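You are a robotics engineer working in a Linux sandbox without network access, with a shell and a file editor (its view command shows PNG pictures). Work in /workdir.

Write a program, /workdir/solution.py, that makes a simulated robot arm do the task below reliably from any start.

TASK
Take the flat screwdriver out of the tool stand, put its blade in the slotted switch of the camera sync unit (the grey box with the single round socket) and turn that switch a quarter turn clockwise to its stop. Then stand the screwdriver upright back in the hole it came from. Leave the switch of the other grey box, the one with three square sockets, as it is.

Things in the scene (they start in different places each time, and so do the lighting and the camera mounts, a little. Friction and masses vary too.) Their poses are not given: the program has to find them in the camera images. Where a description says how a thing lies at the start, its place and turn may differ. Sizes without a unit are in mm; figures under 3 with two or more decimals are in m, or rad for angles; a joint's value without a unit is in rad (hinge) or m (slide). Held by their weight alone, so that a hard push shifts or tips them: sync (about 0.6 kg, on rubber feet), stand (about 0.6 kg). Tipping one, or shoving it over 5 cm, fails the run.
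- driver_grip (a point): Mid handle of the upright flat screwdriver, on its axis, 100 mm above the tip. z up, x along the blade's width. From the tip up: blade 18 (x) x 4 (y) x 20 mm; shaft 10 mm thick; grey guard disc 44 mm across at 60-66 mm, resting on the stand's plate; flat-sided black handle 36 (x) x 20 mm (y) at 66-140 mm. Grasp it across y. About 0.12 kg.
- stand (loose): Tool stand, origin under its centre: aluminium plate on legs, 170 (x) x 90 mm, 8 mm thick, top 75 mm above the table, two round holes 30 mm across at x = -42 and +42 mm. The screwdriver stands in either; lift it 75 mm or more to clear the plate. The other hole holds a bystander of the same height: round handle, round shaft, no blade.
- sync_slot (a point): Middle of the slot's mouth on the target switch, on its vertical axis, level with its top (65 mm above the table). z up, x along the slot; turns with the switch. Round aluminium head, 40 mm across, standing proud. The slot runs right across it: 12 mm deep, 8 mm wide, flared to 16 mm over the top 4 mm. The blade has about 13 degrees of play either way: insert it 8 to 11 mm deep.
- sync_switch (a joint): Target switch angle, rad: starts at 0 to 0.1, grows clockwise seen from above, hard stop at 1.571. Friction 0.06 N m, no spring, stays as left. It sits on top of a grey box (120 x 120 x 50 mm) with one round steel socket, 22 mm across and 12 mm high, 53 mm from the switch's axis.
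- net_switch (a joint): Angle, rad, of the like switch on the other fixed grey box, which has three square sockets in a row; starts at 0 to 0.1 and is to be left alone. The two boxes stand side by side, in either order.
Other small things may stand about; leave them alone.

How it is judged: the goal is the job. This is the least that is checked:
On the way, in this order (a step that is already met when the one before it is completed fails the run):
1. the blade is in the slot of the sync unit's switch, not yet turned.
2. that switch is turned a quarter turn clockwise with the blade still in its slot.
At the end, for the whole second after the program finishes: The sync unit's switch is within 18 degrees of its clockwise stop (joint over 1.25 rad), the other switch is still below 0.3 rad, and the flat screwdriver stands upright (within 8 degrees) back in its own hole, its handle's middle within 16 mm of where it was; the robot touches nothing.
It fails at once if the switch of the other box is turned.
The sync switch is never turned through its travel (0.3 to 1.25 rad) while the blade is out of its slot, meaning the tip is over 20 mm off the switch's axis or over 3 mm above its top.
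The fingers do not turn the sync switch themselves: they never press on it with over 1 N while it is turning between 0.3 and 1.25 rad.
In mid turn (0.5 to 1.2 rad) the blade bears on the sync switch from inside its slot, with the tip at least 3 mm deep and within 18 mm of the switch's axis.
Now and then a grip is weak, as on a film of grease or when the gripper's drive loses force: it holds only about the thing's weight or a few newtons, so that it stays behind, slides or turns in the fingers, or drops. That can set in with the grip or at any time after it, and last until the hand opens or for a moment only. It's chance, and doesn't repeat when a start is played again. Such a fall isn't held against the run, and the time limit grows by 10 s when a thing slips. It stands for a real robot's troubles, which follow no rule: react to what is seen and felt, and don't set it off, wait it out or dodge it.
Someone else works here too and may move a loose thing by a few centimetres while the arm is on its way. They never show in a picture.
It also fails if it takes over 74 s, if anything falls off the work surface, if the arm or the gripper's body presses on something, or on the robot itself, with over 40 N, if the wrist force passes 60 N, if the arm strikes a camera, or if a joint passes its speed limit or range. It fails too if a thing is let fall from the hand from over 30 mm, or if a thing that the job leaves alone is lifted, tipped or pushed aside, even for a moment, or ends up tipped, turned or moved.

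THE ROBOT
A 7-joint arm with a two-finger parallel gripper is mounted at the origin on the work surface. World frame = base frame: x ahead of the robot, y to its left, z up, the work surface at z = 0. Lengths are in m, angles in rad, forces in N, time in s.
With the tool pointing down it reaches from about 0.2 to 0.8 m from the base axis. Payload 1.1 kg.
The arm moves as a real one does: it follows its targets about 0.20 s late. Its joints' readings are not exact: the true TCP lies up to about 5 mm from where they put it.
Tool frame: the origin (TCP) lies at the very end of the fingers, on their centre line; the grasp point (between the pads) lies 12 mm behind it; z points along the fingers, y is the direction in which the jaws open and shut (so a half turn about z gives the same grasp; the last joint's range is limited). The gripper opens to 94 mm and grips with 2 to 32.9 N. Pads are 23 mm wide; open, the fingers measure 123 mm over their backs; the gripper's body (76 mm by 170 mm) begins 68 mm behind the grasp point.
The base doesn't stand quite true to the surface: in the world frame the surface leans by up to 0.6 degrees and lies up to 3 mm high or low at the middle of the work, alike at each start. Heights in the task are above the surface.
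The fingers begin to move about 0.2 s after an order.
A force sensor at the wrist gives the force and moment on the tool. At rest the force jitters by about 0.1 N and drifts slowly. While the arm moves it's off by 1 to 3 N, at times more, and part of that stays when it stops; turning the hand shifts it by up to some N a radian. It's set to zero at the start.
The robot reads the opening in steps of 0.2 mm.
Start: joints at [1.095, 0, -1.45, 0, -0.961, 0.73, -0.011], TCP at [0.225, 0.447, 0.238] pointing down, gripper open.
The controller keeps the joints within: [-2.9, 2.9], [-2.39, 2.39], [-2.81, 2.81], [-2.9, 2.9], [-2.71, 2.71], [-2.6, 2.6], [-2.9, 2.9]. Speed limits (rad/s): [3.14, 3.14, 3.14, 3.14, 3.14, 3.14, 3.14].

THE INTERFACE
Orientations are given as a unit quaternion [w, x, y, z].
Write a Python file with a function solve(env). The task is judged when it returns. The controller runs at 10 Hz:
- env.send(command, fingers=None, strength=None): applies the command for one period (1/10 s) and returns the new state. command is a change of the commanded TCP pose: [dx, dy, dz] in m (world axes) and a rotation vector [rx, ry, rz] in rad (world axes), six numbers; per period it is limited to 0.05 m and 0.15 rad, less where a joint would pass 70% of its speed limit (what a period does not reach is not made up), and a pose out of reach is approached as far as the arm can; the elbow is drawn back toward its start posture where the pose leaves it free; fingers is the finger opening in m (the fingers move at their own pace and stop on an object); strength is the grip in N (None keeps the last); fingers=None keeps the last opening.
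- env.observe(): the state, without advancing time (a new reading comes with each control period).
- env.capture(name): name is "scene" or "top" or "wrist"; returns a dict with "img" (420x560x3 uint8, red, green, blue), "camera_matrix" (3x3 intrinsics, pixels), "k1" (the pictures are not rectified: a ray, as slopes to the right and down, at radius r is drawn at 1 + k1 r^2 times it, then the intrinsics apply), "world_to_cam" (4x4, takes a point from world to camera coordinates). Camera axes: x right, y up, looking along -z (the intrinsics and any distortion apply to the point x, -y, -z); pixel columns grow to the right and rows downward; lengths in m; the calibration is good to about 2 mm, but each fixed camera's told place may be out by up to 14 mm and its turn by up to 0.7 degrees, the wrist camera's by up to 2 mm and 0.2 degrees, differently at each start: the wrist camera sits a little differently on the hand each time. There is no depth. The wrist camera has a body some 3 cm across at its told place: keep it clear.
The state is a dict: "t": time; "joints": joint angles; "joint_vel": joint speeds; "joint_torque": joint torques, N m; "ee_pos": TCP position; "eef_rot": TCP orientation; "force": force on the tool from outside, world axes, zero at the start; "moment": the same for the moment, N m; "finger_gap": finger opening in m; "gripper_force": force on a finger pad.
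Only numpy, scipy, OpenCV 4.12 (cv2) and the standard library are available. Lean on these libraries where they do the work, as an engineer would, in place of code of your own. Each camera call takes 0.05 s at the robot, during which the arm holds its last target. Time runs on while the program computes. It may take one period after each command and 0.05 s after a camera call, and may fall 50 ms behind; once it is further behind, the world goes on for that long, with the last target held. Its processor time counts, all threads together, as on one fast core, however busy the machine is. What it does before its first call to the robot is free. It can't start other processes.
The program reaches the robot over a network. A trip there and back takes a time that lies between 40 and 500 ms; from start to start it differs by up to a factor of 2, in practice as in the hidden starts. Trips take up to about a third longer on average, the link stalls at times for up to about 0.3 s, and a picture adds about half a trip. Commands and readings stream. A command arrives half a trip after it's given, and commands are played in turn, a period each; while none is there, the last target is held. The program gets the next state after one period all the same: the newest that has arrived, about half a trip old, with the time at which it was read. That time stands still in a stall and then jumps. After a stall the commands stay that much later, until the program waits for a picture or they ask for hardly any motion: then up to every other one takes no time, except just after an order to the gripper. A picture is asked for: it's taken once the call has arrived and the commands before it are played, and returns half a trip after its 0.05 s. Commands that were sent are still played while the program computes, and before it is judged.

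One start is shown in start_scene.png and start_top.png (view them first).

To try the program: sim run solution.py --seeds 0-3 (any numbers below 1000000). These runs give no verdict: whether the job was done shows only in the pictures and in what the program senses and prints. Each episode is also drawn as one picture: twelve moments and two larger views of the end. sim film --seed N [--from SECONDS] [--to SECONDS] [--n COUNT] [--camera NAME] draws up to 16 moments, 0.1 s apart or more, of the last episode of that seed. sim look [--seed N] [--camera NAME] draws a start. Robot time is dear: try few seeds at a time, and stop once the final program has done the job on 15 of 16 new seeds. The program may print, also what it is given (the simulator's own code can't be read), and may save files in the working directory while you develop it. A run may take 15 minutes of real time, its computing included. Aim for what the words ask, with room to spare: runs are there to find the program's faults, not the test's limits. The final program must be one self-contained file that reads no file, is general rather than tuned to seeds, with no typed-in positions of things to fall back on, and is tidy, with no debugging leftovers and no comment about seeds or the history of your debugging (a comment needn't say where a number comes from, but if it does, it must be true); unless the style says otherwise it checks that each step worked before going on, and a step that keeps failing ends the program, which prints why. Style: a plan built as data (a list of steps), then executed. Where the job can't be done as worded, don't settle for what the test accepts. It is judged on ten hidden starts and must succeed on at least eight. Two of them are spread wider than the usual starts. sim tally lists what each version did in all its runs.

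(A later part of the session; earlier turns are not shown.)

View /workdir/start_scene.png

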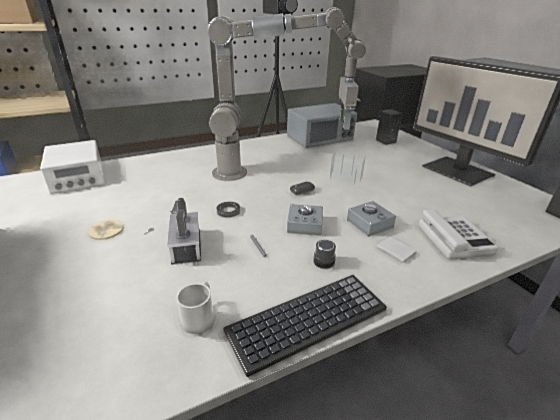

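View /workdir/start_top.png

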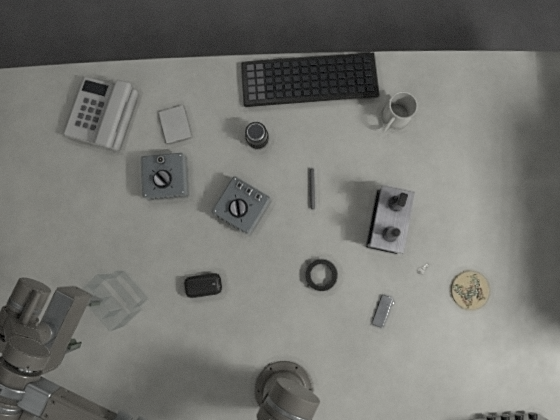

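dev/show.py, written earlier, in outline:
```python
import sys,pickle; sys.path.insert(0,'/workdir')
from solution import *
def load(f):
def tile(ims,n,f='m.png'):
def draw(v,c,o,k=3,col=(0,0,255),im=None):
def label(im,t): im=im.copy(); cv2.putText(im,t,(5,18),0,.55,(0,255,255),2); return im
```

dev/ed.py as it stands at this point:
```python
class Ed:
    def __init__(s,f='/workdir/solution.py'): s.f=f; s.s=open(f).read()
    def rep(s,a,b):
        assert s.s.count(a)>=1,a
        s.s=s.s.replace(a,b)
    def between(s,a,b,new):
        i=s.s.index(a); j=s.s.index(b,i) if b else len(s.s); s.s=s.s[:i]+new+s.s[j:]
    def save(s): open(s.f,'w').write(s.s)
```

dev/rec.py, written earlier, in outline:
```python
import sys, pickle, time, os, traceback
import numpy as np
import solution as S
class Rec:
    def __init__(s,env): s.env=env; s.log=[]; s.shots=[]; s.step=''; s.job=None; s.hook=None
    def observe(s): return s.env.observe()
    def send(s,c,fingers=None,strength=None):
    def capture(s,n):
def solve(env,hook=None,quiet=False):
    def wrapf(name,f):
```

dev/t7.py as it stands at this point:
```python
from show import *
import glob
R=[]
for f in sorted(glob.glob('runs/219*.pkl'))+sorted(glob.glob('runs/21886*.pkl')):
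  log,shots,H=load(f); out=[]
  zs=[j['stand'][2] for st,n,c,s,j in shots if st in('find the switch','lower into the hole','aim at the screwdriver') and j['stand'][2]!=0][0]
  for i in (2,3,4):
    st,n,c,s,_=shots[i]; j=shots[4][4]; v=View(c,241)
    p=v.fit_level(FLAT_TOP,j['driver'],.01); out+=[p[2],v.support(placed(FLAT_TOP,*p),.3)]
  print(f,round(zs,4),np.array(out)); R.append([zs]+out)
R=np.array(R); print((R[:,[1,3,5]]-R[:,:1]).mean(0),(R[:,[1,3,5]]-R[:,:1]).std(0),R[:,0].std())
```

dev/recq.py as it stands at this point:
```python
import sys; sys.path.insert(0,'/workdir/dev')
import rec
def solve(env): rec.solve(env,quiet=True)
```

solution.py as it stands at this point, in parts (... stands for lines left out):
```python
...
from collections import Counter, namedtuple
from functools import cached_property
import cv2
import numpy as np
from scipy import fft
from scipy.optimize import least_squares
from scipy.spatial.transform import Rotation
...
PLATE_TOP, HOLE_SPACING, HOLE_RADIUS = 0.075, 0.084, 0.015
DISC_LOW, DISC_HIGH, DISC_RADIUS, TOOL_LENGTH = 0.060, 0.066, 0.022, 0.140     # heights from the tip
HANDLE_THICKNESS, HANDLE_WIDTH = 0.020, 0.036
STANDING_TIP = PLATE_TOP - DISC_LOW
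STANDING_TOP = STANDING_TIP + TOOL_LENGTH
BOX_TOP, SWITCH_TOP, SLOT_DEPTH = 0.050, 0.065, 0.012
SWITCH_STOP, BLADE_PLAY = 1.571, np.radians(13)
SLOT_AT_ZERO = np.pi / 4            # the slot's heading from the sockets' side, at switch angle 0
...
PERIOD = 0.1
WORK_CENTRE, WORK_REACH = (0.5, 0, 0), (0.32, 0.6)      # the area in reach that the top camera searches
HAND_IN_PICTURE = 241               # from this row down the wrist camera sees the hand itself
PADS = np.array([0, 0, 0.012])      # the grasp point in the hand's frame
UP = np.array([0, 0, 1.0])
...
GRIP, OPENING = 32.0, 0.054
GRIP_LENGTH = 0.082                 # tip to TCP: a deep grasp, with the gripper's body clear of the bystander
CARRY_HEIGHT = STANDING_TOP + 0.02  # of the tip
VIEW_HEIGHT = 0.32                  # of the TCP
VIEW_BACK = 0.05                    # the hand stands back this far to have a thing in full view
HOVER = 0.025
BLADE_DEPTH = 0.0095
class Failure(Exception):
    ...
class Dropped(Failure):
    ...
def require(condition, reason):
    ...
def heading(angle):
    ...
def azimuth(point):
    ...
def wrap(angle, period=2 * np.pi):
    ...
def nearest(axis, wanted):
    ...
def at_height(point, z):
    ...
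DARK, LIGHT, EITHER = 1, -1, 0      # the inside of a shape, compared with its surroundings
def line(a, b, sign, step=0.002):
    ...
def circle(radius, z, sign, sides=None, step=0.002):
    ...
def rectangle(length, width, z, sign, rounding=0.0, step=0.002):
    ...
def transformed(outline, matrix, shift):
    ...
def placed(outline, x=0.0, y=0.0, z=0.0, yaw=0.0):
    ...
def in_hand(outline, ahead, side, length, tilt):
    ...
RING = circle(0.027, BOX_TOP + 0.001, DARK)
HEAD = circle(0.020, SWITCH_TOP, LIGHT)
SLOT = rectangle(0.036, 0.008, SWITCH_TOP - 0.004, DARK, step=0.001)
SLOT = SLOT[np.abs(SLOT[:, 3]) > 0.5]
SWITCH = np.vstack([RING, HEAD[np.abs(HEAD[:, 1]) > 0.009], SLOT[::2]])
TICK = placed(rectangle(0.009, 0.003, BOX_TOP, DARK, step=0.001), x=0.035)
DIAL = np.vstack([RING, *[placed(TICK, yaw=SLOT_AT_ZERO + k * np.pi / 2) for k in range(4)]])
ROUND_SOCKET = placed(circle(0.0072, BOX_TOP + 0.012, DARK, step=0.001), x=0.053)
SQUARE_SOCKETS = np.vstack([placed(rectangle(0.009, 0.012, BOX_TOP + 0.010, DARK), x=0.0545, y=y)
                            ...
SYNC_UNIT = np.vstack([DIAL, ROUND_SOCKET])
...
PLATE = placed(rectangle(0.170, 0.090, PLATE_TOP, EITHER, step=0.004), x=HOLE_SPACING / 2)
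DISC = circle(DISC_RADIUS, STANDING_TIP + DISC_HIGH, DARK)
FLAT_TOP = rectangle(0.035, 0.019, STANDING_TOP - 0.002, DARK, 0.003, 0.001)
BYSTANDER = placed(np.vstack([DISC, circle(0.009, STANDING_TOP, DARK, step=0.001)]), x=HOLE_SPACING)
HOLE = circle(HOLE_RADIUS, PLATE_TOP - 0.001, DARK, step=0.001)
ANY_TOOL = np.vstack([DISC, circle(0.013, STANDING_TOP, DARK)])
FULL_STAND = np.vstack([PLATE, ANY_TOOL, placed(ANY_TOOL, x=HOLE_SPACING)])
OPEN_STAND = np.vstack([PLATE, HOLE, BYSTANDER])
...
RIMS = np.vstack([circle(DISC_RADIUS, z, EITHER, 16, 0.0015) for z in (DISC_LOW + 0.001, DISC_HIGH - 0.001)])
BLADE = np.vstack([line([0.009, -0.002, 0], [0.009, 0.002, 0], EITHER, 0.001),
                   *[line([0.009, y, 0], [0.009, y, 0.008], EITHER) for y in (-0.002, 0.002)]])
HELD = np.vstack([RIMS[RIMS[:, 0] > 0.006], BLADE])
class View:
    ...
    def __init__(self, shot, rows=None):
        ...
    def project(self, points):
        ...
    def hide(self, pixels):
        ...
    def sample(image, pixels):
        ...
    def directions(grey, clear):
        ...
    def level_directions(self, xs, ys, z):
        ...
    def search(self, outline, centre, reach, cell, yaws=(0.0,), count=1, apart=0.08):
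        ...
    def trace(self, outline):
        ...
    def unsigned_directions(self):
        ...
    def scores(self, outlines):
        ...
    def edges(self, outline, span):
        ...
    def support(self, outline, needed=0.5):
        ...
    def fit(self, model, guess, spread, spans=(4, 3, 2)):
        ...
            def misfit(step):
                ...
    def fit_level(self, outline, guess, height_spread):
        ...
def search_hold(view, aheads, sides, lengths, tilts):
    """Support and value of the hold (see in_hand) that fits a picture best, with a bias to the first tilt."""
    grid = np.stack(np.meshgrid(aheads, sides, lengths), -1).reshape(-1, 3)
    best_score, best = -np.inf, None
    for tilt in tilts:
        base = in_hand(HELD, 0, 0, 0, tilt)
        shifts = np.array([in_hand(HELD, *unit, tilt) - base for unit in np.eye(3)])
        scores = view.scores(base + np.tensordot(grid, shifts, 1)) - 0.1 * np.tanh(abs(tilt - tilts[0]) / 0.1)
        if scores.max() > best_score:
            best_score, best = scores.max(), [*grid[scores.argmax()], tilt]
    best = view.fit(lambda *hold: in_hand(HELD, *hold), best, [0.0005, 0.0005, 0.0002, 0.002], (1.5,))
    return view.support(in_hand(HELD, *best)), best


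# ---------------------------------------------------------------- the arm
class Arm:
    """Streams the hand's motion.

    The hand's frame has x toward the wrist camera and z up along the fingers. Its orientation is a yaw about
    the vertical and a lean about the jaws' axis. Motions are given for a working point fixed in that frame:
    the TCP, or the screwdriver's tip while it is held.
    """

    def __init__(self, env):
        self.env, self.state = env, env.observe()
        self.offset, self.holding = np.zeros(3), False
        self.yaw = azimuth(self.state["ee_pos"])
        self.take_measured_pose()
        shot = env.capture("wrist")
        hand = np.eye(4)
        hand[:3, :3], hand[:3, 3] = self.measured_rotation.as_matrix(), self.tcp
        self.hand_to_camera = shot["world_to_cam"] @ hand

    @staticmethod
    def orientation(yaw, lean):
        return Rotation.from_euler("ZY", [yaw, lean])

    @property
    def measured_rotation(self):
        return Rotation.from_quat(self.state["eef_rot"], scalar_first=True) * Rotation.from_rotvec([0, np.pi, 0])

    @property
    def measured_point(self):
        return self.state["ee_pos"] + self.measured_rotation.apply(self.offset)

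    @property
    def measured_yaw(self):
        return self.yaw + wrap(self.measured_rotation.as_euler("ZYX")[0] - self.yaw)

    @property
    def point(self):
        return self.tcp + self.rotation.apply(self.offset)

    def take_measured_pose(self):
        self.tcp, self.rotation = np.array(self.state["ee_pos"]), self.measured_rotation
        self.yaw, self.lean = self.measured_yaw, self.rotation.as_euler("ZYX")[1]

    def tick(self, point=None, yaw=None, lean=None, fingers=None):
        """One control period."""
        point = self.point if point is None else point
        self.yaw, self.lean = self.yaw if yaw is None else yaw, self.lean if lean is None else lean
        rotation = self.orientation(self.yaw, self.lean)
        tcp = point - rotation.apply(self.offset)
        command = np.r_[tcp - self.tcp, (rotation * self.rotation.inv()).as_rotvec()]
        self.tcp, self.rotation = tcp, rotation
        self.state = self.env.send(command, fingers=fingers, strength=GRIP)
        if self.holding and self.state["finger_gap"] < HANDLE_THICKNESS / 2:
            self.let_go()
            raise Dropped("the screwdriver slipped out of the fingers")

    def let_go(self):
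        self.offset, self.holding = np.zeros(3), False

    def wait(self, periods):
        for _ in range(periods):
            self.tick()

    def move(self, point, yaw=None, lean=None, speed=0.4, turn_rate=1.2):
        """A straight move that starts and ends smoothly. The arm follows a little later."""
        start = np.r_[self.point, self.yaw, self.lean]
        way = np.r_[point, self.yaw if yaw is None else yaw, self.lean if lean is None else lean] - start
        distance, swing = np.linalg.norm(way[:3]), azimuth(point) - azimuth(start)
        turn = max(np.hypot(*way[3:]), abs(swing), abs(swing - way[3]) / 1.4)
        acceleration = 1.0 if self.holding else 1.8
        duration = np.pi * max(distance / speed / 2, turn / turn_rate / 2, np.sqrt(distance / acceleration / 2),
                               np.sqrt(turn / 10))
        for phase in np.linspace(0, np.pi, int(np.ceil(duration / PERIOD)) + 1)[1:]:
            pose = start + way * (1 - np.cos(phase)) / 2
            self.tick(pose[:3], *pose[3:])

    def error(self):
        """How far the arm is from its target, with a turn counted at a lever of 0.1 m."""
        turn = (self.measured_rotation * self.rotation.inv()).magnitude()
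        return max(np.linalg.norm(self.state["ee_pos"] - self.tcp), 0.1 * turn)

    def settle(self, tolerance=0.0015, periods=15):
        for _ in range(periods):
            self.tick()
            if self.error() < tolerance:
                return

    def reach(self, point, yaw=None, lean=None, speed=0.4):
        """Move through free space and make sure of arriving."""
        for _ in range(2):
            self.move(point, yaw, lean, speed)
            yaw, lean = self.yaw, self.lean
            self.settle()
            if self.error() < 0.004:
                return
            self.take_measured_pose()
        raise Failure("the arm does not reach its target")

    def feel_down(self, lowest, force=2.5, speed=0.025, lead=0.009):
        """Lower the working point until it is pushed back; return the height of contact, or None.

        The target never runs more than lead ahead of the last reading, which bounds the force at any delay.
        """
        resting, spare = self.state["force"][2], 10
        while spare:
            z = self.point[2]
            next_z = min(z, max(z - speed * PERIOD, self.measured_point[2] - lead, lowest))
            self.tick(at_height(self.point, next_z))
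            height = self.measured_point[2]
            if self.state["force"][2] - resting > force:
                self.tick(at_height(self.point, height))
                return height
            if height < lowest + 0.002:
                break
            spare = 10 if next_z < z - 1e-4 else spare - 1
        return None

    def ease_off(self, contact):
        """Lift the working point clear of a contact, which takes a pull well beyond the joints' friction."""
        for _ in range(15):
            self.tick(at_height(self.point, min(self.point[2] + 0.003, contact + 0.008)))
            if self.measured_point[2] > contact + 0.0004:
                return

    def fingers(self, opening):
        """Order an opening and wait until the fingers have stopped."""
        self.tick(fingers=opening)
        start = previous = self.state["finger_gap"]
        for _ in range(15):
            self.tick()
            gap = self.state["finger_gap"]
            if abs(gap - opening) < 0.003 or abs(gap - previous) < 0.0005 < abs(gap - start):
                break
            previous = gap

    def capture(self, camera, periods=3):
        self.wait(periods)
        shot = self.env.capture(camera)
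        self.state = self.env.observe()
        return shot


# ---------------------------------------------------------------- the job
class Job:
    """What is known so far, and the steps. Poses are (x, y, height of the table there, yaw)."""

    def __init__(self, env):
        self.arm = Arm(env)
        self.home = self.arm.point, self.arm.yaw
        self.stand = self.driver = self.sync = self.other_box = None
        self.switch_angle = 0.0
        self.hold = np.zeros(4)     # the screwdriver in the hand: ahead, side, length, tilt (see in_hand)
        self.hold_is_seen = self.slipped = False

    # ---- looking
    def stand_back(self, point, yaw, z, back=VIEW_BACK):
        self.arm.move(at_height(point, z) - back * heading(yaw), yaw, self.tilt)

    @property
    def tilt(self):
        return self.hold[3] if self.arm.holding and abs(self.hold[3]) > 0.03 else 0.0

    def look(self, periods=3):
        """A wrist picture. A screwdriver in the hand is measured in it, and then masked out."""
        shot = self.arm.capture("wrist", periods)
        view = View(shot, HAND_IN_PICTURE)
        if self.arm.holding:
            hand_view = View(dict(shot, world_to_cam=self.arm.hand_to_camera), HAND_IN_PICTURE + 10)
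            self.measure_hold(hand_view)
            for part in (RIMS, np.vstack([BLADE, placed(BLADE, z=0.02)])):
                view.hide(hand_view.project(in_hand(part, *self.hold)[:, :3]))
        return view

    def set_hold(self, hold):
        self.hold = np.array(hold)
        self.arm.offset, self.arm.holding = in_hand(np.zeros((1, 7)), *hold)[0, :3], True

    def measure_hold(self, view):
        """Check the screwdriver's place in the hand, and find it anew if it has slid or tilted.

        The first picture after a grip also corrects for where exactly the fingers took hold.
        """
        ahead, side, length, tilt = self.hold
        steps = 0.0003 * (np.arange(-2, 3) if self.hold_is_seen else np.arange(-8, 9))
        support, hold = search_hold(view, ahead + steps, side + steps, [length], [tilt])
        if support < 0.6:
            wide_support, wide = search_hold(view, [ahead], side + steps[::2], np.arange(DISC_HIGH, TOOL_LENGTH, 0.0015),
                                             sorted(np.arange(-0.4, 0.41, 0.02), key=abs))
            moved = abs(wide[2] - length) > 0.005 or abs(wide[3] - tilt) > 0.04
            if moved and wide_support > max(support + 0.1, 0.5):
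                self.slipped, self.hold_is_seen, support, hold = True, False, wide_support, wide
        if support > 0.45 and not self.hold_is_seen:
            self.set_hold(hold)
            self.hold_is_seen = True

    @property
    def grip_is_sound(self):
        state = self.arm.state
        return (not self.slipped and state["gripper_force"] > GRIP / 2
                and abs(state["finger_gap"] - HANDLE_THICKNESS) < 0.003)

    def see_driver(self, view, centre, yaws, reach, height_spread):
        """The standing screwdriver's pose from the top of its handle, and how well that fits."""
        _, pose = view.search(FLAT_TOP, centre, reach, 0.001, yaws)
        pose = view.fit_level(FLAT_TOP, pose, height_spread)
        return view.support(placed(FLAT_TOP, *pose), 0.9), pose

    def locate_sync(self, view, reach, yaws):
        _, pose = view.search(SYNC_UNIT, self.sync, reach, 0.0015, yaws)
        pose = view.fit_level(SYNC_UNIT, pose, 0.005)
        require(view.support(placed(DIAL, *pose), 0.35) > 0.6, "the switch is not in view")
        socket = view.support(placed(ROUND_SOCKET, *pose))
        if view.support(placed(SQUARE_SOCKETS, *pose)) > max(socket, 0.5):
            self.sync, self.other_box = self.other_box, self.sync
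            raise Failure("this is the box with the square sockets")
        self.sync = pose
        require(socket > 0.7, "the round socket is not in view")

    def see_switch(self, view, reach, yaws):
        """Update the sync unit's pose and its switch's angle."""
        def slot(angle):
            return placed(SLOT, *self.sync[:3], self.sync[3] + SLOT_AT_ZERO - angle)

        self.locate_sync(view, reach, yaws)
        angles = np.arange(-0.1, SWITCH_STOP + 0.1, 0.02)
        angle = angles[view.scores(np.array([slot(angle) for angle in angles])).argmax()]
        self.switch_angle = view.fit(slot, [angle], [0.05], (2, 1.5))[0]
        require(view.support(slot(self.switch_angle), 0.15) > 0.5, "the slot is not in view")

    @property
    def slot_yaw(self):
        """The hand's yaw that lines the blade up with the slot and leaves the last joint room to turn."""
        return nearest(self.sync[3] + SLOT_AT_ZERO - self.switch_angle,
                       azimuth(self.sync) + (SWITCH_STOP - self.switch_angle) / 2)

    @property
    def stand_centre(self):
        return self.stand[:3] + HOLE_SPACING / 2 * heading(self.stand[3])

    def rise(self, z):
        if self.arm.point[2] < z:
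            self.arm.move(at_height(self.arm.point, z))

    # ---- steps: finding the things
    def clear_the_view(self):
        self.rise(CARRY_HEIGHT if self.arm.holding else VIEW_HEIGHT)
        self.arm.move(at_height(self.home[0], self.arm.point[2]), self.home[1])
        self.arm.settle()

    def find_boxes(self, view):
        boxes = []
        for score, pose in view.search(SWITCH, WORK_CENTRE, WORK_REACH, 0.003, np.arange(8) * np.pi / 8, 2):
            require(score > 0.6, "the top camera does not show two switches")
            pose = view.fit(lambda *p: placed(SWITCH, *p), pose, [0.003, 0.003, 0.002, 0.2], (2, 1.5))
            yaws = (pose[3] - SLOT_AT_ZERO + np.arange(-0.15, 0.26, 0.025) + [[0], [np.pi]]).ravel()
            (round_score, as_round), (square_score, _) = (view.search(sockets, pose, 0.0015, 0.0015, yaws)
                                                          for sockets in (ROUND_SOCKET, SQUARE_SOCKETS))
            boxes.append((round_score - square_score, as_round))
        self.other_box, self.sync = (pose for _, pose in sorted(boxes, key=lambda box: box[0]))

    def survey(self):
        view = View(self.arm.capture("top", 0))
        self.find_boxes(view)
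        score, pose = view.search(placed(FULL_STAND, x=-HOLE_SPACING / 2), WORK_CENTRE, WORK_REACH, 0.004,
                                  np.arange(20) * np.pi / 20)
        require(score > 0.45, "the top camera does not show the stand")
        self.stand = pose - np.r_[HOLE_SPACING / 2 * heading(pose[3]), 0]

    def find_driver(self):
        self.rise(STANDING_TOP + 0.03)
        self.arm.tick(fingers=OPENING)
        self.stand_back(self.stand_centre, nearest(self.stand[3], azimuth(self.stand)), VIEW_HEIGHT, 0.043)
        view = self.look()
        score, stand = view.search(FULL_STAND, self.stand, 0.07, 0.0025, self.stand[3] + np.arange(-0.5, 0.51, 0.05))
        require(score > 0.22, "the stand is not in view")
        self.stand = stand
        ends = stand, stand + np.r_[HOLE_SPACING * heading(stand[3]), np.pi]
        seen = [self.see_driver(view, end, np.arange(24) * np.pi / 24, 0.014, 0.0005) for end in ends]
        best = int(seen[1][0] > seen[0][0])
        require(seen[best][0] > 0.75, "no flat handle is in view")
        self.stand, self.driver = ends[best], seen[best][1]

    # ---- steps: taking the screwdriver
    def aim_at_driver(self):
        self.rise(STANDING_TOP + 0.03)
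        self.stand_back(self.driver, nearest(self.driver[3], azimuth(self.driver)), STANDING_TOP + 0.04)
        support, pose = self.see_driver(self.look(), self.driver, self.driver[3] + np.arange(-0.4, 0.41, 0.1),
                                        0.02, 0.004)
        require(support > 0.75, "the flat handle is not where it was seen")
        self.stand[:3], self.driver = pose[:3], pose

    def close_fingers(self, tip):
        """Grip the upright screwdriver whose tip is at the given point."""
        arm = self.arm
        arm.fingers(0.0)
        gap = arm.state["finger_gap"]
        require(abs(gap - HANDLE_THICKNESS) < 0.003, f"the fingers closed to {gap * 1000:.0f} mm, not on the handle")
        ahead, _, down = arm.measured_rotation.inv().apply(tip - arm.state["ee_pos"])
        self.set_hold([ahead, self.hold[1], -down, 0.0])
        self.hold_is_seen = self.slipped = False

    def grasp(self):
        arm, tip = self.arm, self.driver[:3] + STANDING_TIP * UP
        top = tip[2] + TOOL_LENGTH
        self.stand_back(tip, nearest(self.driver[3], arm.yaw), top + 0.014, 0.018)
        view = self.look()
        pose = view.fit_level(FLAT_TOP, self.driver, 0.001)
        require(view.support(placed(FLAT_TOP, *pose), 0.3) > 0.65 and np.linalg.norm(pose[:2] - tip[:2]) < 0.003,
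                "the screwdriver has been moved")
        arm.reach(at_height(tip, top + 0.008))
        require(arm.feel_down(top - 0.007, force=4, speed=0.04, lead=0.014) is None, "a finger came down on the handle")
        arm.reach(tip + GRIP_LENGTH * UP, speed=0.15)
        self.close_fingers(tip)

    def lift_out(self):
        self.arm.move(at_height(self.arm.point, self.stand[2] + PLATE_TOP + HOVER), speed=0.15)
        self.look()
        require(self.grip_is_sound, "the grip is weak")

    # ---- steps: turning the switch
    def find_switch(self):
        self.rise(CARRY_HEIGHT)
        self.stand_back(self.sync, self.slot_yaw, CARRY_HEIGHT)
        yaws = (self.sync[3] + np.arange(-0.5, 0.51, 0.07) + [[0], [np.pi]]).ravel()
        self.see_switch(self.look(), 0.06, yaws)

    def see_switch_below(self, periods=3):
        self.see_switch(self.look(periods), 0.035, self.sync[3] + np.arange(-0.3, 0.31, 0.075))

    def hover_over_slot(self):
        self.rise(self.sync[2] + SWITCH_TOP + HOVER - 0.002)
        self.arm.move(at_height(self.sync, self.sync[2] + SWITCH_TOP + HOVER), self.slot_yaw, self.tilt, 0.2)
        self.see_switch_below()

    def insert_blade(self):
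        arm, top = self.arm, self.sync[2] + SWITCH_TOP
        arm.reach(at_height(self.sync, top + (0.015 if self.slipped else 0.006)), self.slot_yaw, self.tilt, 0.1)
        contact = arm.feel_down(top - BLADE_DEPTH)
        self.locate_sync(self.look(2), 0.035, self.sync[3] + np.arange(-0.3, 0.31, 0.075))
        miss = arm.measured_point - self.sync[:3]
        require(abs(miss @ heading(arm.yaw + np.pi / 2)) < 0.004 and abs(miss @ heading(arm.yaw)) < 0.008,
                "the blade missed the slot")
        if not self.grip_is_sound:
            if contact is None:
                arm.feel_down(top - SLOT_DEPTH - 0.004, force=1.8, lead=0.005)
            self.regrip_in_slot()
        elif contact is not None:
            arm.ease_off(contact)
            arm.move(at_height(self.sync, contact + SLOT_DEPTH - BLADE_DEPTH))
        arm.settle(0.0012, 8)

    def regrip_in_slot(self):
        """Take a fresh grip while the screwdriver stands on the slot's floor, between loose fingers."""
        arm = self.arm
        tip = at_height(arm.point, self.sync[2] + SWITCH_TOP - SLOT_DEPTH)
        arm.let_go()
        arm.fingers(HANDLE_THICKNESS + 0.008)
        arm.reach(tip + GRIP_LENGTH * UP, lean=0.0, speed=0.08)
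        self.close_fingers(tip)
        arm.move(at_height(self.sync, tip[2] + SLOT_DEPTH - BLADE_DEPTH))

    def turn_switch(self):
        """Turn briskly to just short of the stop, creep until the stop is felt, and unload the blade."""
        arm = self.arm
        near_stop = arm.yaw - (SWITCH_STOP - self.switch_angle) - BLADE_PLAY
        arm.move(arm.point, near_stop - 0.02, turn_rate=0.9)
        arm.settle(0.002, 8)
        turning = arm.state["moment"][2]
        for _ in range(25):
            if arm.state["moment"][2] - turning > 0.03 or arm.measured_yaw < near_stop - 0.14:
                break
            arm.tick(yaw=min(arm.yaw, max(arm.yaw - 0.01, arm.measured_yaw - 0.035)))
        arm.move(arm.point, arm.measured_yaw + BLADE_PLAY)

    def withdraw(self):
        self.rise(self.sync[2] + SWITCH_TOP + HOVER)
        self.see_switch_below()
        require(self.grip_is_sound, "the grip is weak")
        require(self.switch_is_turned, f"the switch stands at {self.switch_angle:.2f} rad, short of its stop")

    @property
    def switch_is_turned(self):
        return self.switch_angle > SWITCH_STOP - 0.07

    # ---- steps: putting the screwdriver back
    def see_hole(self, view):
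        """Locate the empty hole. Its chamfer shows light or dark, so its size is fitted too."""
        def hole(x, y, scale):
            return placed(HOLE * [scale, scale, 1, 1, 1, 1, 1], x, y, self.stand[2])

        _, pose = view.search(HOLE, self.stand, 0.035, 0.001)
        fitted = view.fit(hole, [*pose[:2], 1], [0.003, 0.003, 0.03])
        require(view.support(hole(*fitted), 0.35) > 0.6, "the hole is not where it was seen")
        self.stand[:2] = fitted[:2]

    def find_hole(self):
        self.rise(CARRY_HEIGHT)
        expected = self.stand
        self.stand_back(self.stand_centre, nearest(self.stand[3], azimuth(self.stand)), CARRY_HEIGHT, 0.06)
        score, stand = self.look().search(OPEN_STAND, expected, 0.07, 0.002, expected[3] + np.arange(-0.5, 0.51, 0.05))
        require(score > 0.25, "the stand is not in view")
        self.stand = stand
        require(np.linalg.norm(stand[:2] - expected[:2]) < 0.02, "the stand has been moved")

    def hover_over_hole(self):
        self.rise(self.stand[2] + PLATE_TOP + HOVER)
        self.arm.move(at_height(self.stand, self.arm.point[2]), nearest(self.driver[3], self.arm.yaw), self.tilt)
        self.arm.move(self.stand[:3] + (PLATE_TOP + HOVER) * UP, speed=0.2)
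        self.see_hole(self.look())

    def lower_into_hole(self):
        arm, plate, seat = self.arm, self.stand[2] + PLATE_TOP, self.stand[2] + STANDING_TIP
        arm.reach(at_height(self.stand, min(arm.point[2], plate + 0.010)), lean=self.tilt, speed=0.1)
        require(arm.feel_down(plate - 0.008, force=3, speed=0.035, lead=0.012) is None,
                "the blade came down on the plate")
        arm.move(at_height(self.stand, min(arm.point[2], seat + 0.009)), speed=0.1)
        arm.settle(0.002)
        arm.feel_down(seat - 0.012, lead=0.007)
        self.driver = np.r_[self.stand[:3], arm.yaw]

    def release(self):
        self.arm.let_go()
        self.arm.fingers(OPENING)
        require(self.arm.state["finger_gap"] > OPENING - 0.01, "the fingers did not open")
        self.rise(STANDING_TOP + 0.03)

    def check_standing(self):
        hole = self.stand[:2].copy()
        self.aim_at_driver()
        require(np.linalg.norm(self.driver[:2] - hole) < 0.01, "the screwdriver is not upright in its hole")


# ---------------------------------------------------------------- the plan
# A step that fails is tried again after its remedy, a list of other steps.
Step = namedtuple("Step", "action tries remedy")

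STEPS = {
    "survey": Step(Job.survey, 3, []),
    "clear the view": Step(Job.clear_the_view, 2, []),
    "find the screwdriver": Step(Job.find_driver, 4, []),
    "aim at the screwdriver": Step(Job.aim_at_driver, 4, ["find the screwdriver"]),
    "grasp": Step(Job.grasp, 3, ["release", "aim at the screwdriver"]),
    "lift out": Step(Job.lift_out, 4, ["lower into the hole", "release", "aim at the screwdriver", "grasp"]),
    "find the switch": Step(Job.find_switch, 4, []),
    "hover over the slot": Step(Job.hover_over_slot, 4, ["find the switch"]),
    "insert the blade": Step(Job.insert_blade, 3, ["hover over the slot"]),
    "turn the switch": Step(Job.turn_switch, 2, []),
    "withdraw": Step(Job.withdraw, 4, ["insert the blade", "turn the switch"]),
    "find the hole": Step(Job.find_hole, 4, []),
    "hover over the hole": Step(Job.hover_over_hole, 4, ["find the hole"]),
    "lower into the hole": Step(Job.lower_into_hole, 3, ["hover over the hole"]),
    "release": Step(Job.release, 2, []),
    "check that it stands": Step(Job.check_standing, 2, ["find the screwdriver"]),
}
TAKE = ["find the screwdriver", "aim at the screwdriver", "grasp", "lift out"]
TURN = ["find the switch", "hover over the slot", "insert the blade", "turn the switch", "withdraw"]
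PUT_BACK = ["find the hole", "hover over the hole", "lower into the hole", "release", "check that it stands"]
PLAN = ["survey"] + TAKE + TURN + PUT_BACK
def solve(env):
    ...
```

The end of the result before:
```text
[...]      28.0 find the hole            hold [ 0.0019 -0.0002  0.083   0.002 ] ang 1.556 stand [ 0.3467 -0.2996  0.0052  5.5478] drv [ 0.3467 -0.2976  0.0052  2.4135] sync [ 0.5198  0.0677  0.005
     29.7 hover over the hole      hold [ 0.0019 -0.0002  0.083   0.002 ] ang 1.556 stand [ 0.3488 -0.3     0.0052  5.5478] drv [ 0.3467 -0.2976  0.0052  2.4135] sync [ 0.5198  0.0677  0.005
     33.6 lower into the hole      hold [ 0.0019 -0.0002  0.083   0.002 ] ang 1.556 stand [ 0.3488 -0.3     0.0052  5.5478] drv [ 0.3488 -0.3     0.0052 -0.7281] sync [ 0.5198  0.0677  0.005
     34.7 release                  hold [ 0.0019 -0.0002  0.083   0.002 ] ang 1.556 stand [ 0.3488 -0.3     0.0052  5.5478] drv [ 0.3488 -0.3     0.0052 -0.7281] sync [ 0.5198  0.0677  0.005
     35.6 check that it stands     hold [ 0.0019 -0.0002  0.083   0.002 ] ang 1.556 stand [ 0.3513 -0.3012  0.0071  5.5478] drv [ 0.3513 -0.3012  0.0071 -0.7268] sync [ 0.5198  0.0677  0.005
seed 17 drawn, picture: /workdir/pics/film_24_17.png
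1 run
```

```bash
cd /workdir/dev; python3 - <<'E'
from show import *
log,shots,H=load('219478261'); ims=[]
for i in (2,3,4,-1):
    st,n,c,s,j=shots[i]; v=View(c,241); d=shots[4][4]['driver']
    p=v.fit_level(FLAT_TOP,d,.004); print(st,p,v.support(placed(FLAT_TOP,*p),.3),s['joint_vel'], np.linalg.inv(np.linalg.inv(H)@c['world_to_cam'])[:3,3]-s['ee_pos'])
    u=v.project(d[:3]+[0,0,.153]).astype(int)*4
    ims.append(draw(v,c,placed(FLAT_TOP,*d),4)[max(u[1]-250,0):max(u[1]-250,0)+500,u[0]-200:u[0]+200])
tile(ims,4); trace(log,4.3,5.7); trace(log,12.4,13.3)
E
```

View /workdir/dev/m.png

```text
find the screwdriver [ 0.3454 -0.2975 -0.0049  2.4127] 0.8452380952380952 [-0.0018  0.0064  0.006   0.0009  0.0039  0.0029 -0.0013] [-0.0003  0.0004 -0.0002]
aim at the screwdriver [ 0.3467 -0.2976  0.0051  2.4134] 0.8333333333333334 [ 0.0016 -0.0212 -0.0236 -0.0033  0.0028 -0.0088 -0.0095] [ 0.0002 -0.0002  0.0007]
grasp [ 0.3468 -0.2971  0.0057  2.4123] 1.0 [ 0.0001 -0.0003  0.0055  0.0014  0.002  -0.0016 -0.0013] [-0.0007  0.0006 -0.0004]
check that it stands [ 0.3467 -0.2973  0.0047  2.4139] 0.6547619047619048 [-0.0007  0.0036 -0.0198 -0.0011 -0.0054 -0.0033 -0.0016] [ 0.0011 -0.001   0.0015]
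4.42 aim at t z0.3116 e[ 1.5 -0.4  9.3] y-0.782 -0.003 F[ 2.7 -2.3  0.5] M[ 0.1    0.095 -0.121] 54.1 0.0
4.52 aim at t z0.2888 e[ 5.  -3.2 32.1] y-0.771 -0.014 F[ 2.5 -2.2  0.5] M[ 0.101  0.095 -0.127] 54.1 0.0
4.61 aim at t z0.2575 e[ 9.7 -7.1 63.4] y-0.757 -0.028 F[ 2.4 -2.1  0.4] M[ 0.114  0.108 -0.129] 54.1 0.0
4.71 aim at t z0.2263 e[ 15.5 -11.9  88. ] y-0.743 -0.040 F[ 4.2 -2.   1. ] M[ 0.087  0.053 -0.118] 54.1 0.0
4.81 aim at t z0.2034 e[ 16.4 -12.7  91.9] y-0.733 -0.042 F[ 2.1 -1.9  0.6] M[ 0.094  0.082 -0.11 ] 54.1 0.0
4.92 aim at t z0.1950 e[ 13.4 -10.3  72.9] y-0.730 -0.034 F[ 4.8 -0.1  0.9] M[ 0.093  0.094 -0.117] 54.1 0.0
5.02 aim at t z0.1950 e[ 9.  -6.7 45.5] y-0.730 -0.022 F[ 3.6 -1.6 -0.6] M[ 0.074  0.108 -0.11 ] 54.1 0.0
5.11 aim at t z0.1950 e[ 5.  -3.4 23.7] y-0.730 -0.013 F[ 2.  -2.5 -0.1] M[ 0.107  0.115 -0.112] 54.1 0.0
5.21 aim at t z0.1950 e[ 2.2 -1.1  9.1] y-0.730 -0.006 F[ 2.1 -2.5  0. ] M[ 0.117  0.099 -0.114] 54.1 0.0
5.59 grasp z0.1919 e[-2.5  2.9  4.5] y-0.729 -0.001 F[ 2.1 -2.3  0.4] M[ 0.101  0.093 -0.121] 54.1 0.0
5.69 grasp z0.1846 e[-10.6   9.8  11.7] y-0.729 -0.001 F[ 2.1 -2.   0.3] M[ 0.103  0.089 -0.106] 54.1 0.0
12.43 find the z0.2580 e[-10.3 -32.9  -0.4] y-0.575 -0.140 F[ 2.1 -2.3 -2.3] M[ 0.076  0.115 -0.103] 19.8 31.9
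12.53 find the z0.2580 e[-14.1 -46.6   2.1] y-0.494 -0.196 F[ 1.8 -2.5 -1. ] M[ 0.075  0.122 -0.132] 19.8 31.9
12.63 find the z0.2580 e[-17.5 -59.4   4.5] y-0.400 -0.248 F[ 1.8 -3.1 -0.9] M[ 0.037  0.09  -0.115] 19.8 31.9
12.73 find the z0.2580 e[-21.7 -69.5   3.7] y-0.295 -0.293 F[ 3.3 -1.   0.4] M[ 0.065  0.106 -0.104] 20.0 2.0
12.83 find the z0.2580 e[-24.9 -78.4   3.5] y-0.181 -0.332 F[ 3.6 -0.7 -0.8] M[ 0.066  0.11  -0.113] 19.8 32.0
12.93 find the z0.2580 e[-27.7 -87.2   3.6] y-0.063 -0.369 F[ 1.7 -1.5 -0. ] M[ 0.063  0.114 -0.107] 19.8 32.0
13.03 find the z0.2580 e[-28.6 -90.1   3.7] y0.056 -0.381 F[ 3.9 -0.3  0.8] M[ 0.057  0.087 -0.109] 19.8 32.0
13.12 find the z0.2580 e[-30.  -94.5   3.7] y0.174 -0.400 F[ 3.3 -0.8  1.6] M[ 0.057  0.096 -0.096] 19.8 32.0
13.23 find the z0.2580 e[-29.1 -92.    3.8] y0.288 -0.389 F[ 2.6 -1.9 -0.2] M[ 0.047  0.09  -0.091] 19.8 32.0
```

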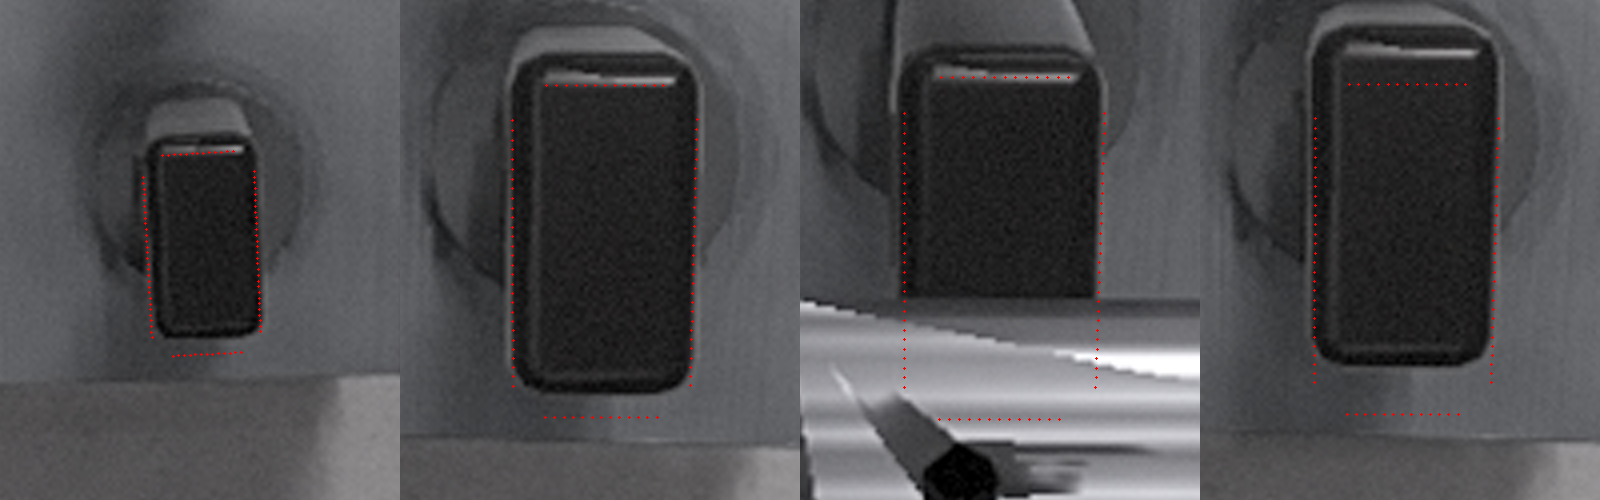

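```bash
cd /workdir/dev; python3 - <<'E'
from ed import *
e=Ed()
e.between('        _, pose = view.search(FLAT_TOP, centre','    def locate_sync(','''        candidates = view.search(FLAT_TOP, centre, reach, 0.001, yaws, count=3, apart=0.0021)
        poses = [view.fit_level(FLAT_TOP, pose, height_spread) for _, pose in candidates]
        return max(((view.support(placed(FLAT_TOP, *pose), 0.9), pose) for pose in poses), key=lambda fit: fit[0])

''')
e.rep('''        arm.reach(at_height(self.sync, top + (0.015 if self.slipped else 0.006)), self.slot_yaw, self.tilt, 0.1)
        contact = arm.feel_down(top - BLADE_DEPTH)
''','''        arm.reach(at_height(self.sync, arm.point[2]), self.slot_yaw, self.tilt)
        contact = arm.feel_down(top - BLADE_DEPTH, speed=0.03, lead=0.011)
''')
e.between('    def lower_into_hole(','    def release(','''    def lower_into_hole(self):
        arm, plate, seat = self.arm, self.stand[2] + PLATE_TOP, self.stand[2] + STANDING_TIP
        arm.reach(at_height(self.stand, arm.point[2]), lean=self.tilt)
        contact = arm.feel_down(seat + 0.004, force=3.5, speed=0.04, lead=0.014)
        require(contact is None or contact < plate - 0.010, "the blade came down on the plate")
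        if contact is None:
            arm.feel_down(seat - 0.008, speed=0.012, lead=0.005)
        self.driver = np.r_[self.stand[:3], arm.yaw]

''')
e.save()
E
python3 - <<'E'
from show import *
import glob
j=Job.__new__(Job)
for f in sorted(glob.glob('runs/219*.pkl')):
  log,shots,H=load(f)
  g=[s['gripper_force'] for n,p,y,s in log if n in('lift out','find the switch','turn the switch','find the hole','insert the blade','withdraw')]
  st,n,c,s,jj=shots[3]; v=View(c,241); sup,p=j.see_driver(v,jj['driver'],jj['driver'][3]+np.arange(-.4,.41,.1),.02,.004)
  print(f,round(min(g),1),round(sup,2),p-jj['driver'])
E
cat > i3.py <<'E'
import sys; sys.path.insert(0,'/workdir/dev')
import rec, numpy as np, os, time
S=rec.S
def make(slide,lean):
    """After the lift-out check, reseat the tool with a different hold behind the program's back."""
    orig=S.STEPS['lift out']; done=[]
    def act(job):
        orig.action(job)
        if done: return
        done.append(1); a=job.arm; off=a.offset.copy(); p=a.point.copy()
        a.reach(S.at_height(p,job.stand[2]+S.STANDING_TIP+.001),speed=.15)
        a.let_go(); a.fingers(.03); a.offset=S.PADS.copy(); a.reach(a.point+slide*S.UP,lean=lean); a.fingers(0); a.move(a.point+.1*S.UP,speed=.15); a.move(a.point,lean=0)
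        a.offset=off; a.holding=True; print('true length',job.hold[2]+slide,'tilt',lean,'t',a.state['t'])
    S.STEPS['lift out']=orig._replace(action=act)
    return rec.solve
E
for c in "a 0.02 0.0" "b 0.04 0.15" "c 0.0 -0.2"; do set -- $c; printf "import sys; sys.path.insert(0,'/workdir/dev')\nimport i3\nsolve=i3.make($2,$3)\n" > i3$1.py; done
cd ..; (sim run dev/i3a.py --seeds 18; sim run dev/i3b.py --seeds 19; sim run dev/i3c.py --seeds 20) | cut -c1-125
```

```text
runs/219013360.pkl 31.9 1.0 [0.0009 0.0001 0.0056 0.0049]
runs/219017681.pkl 31.9 1.0 [0.0011 0.0004 0.0049 0.0026]
runs/219019582.pkl 31.9 1.0 [ 0.0002  0.0012  0.0042 -0.0086]
runs/219030824.pkl 31.9 1.0 [ 0.0001  0.0007  0.0069 -0.0024]
runs/219081789.pkl 31.9 1.0 [ 0.0004  0.0007  0.0037 -0.0044]
runs/219089101.pkl 31.9 0.96 [-0.      0.0014  0.0026 -0.0043]
runs/219093591.pkl 32.0 1.0 [ 0.001  -0.0002  0.0052 -0.0019]
runs/219100554.pkl 31.9 1.0 [ 0.001   0.0002  0.0066 -0.002 ]
runs/219144548.pkl 31.9 1.0 [0.001  0.0001 0.0068 0.0031]
runs/219148258.pkl 32.0 1.0 [ 0.0008 -0.      0.0054  0.006 ]
runs/219157165.pkl 31.9 1.0 [0.0007 0.001  0.006  0.0114]
runs/219158397.pkl 31.9 1.0 [0.0011 0.0001 0.0067 0.0014]
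runs/219408973.pkl 0.0 1.0 [-0.      0.0006  0.0052 -0.0047]
runs/219478261.pkl 2.0 1.0 [0.0011 0.0001 0.0067 0.0027]
seed 18: ran (49.95 s, 0.77 s of it while the program computed)
  peaks (forces smoothed over 0.04 s; joint_speed as a share of its limit): {'wrist_N': 9.77, 'joint_speed': 0.54}; upsets: [
  printed:
    true length 0.10222145811023545 tilt 0.0 t 17.1667
    Done at 48.5 s: the switch stands at 1.56 rad.
    /workdir/dev/runs/219611749.pkl
      0.5 survey                   hold [0. 0. 0. 0.] ang 0.000 stand [ 0.57   -0.2327  0.      0.6283] drv None sync [ 0.506
      4.6 find the screwdriver     hold [0. 0. 0. 0.] ang 0.000 stand [ 0.6429 -0.1993  0.      3.7199] drv [ 0.6433 -0.2011 
      5.9 aim at the screwdriver   hold [0. 0. 0. 0.] ang 0.000 stand [ 0.6434 -0.2001  0.0044  3.7199] drv [ 0.6434 -0.2001 
     11.0 grasp                    hold [-0.0005  0.      0.0822  0.    ] ang 0.000 stand [ 0.6434 -0.2001  0.0044  3.7199] d
     17.2 lift out                 hold [-0.0011 -0.0004  0.0822 -0.0036] ang 0.000 stand [ 0.6434 -0.2001  0.0044  3.7199] d
     20.7 find the switch          hold [-0.001  -0.0007  0.1034 -0.0017] ang 0.092 stand [ 0.6434 -0.2001  0.0044  3.7199] d
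     22.0 hover over the slot      hold [-0.001  -0.0007  0.1034 -0.0017] ang 0.092 stand [ 0.6434 -0.2001  0.0044  3.7199] d
     29.1 insert the blade         hold [-0.0007 -0.0007  0.0829  0.    ] ang 0.092 stand [ 0.6434 -0.2001  0.0044  3.7199] d
     34.2 turn the switch          hold [-0.0007 -0.0007  0.0829  0.    ] ang 0.092 stand [ 0.6434 -0.2001  0.0044  3.7199] d
     35.3 withdraw                 hold [-0.0003  0.0002  0.0829  0.0008] ang 1.563 stand [ 0.6434 -0.2001  0.0044  3.7199] d
     39.4 find the hole            hold [-0.0003  0.0002  0.0829  0.0008] ang 1.563 stand [ 0.6454 -0.2021  0.0044  3.6699] d
     41.4 hover over the hole      hold [-0.0003  0.0002  0.0829  0.0008] ang 1.563 stand [ 0.6431 -0.1998  0.0044  3.6699] d
     46.4 lower into the hole      hold [-0.0003  0.0002  0.0829  0.0008] ang 1.563 stand [ 0.6431 -0.1998  0.0044  3.6699] d
     47.5 release                  hold [-0.0003  0.0002  0.0829  0.0008] ang 1.563 stand [ 0.6431 -0.1998  0.0044  3.6699] d
     48.5 check that it stands     hold [-0.0003  0.0002  0.0829  0.0008] ang 1.563 stand [ 0.6456 -0.2     0.0052  3.6699] d
seed 18 drawn, picture: /workdir/pics/film_25_18.png
1 run
seed 19: ran (46.03 s, 0.38 s of it while the program computed)
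  peaks (forces smoothed over 0.04 s; joint_speed as a share of its limit): {'wrist_N': 11.1, 'joint_speed': 0.53}
  printed:
    true length 0.12315444550082322 tilt 0.15 t 16.3333
    Done at 44.6 s: the switch stands at 1.57 rad.
    /workdir/dev/runs/219693536.pkl
      0.5 survey                   hold [0. 0. 0. 0.] ang 0.000 stand [ 0.446 -0.156  0.     0.   ] drv None sync [ 0.4059  0
      3.9 find the screwdriver     hold [0. 0. 0. 0.] ang 0.000 stand [ 0.5221 -0.1769  0.      3.0416] drv [ 0.5238 -0.1768 
      5.1 aim at the screwdriver   hold [0. 0. 0. 0.] ang 0.000 stand [ 0.5239 -0.1757  0.0045  3.0416] drv [ 0.5239 -0.1757 
      9.7 grasp                    hold [-0.0006  0.      0.0831  0.    ] ang 0.000 stand [ 0.5239 -0.1757  0.0045  3.0416] d
     16.3 lift out                 hold [-0.0011  0.0008  0.0832 -0.0016] ang 0.000 stand [ 0.5239 -0.1757  0.0045  3.0416] d
     18.8 find the switch          hold [-0.0013  0.0003  0.126   0.1425] ang 0.089 stand [ 0.5239 -0.1757  0.0045  3.0416] d
     19.9 hover over the slot      hold [-0.0013  0.0003  0.126   0.1425] ang 0.073 stand [ 0.5239 -0.1757  0.0045  3.0416] d
     26.5 insert the blade         hold [-0.0006  0.0003  0.0828  0.    ] ang 0.073 stand [ 0.5239 -0.1757  0.0045  3.0416] d
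     31.8 turn the switch          hold [-0.0006  0.0003  0.0828  0.    ] ang 0.073 stand [ 0.5239 -0.1757  0.0045  3.0416] d
     32.9 withdraw                 hold [0.0005 0.0008 0.0828 0.0003] ang 1.572 stand [ 0.5239 -0.1757  0.0045  3.0416] drv [
     36.0 find the hole            hold [0.0005 0.0008 0.0828 0.0003] ang 1.572 stand [ 0.5219 -0.1777  0.0045  3.0416] drv [
     38.0 hover over the hole      hold [0.0005 0.0008 0.0828 0.0003] ang 1.572 stand [ 0.5235 -0.1758  0.0045  3.0416] drv [
     42.5 lower into the hole      hold [0.0005 0.0008 0.0828 0.0003] ang 1.572 stand [ 0.5235 -0.1758  0.0045  3.0416] drv [
     43.6 release                  hold [0.0005 0.0008 0.0828 0.0003] ang 1.572 stand [ 0.5235 -0.1758  0.0045  3.0416] drv [
     44.6 check that it stands     hold [0.0005 0.0008 0.0828 0.0003] ang 1.572 stand [ 0.5251 -0.1761  0.0037  3.0416] drv [
seed 19 drawn, picture: /workdir/pics/film_26_19.png
1 run
seed 20: ran (55.03 s, 1.23 s of it while the program computed)
  peaks (forces smoothed over 0.04 s; joint_speed as a share of its limit): {'wrist_N': 3.44, 'joint_speed': 0.37}; upsets: [
  printed:
    true length 0.08312607121074682 tilt -0.2 t 16.175
    33.3 s, withdraw: the slot is not in view
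    37.0 s, insert the blade: the blade missed the slot
    42.7 s, insert the blade: the round socket is not in view
    43.9 s, hover over the slot: the round socket is not in view
    47.1 s, hover over the slot: the round socket is not in view
    50.3 s, hover over the slot: the round socket is not in view
    53.6 s, hover over the slot: the round socket is not in view
    Giving up: 'hover over the slot' keeps failing.
    /workdir/dev/runs/219798302.pkl
      0.4 survey                   hold [0. 0. 0. 0.] ang 0.000 stand [ 0.4999 -0.197   0.      2.8274] drv None sync [ 0.403
      3.8 find the screwdriver     hold [0. 0. 0. 0.] ang 0.000 stand [ 0.424  -0.1596  0.      5.919 ] drv [ 0.4232 -0.1597 
      5.1 aim at the screwdriver   hold [0. 0. 0. 0.] ang 0.000 stand [ 0.4242 -0.16    0.0062  5.919 ] drv [ 0.4242 -0.16   
      9.4 grasp                    hold [-0.0006  0.      0.083   0.    ] ang 0.000 stand [ 0.4242 -0.16    0.0062  5.919 ] d
     16.2 lift out                 hold [-0.0006 -0.0001  0.0831 -0.0029] ang 0.000 stand [ 0.4242 -0.16    0.0062  5.919 ] d
     19.3 find the switch          hold [-0.0003 -0.0011  0.0915 -0.2407] ang 0.064 stand [ 0.4242 -0.16    0.0062  5.919 ] d
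     20.9 hover over the slot      hold [-0.0003 -0.0011  0.0915 -0.2407] ang 0.056 stand [ 0.4242 -0.16    0.0062  5.919 ] d
     26.9 insert the blade         hold [-0.0006 -0.0011  0.0828  0.    ] ang 0.056 stand [ 0.4242 -0.16    0.0062  5.919 ] d
     32.3 turn the switch          hold [-0.0006 -0.0011  0.0828  0.    ] ang 0.056 stand [ 0.4242 -0.16    0.0062  5.919 ] d
     33.3 withdraw                 hold [-0.0004  0.0004  0.138   0.1592] ang -0.100 stand [ 0.4242 -0.16    0.0062  5.919 ] 
     37.0 insert the blade         hold [-0.0003 -0.0005  0.096  -0.0008] ang -0.100 stand [ 0.4242 -0.16    0.0062  5.919 ] 
     38.2 hover over the slot      hold [-0.0003 -0.0005  0.096  -0.0008] ang 1.563 stand [ 0.4242 -0.16    0.0062  5.919 ] d
     42.7 insert the blade         hold [-0.0003 -0.0005  0.096  -0.0008] ang 1.563 stand [ 0.4242 -0.16    0.0062  5.919 ] d
     43.9 hover over the slot      hold [-0.0003 -0.0005  0.096  -0.0008] ang 1.563 stand [ 0.4242 -0.16    0.0062  5.919 ] d
     45.8 find the switch          hold [-0.0003 -0.0005  0.096  -0.0008] ang 1.581 stand [ 0.4242 -0.16    0.0062  5.919 ] d
     47.1 hover over the slot      hold [-0.0003 -0.0005  0.096  -0.0008] ang 1.581 stand [ 0.4242 -0.16    0.0062  5.919 ] d
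     48.9 find the switch          hold [-0.0003 -0.0005  0.096  -0.0008] ang 1.566 stand [ 0.4242 -0.16    0.0062  5.919 ] d
     50.3 hover over the slot      hold [-0.0003 -0.0005  0.096  -0.0008] ang 1.566 stand [ 0.4242 -0.16    0.0062  5.919 ] d
     52.1 find the switch          hold [-0.0003 -0.0005  0.096  -0.0008] ang 1.585 stand [ 0.4242 -0.16    0.0062  5.919 ] d
     53.6 hover over the slot      hold [-0.0003 -0.0005  0.096  -0.0008] ang 1.585 stand [ 0.4242 -0.16    0.0062  5.919 ] d
seed 20 drawn, picture: /workdir/pics/film_27_20.png
1 run
```

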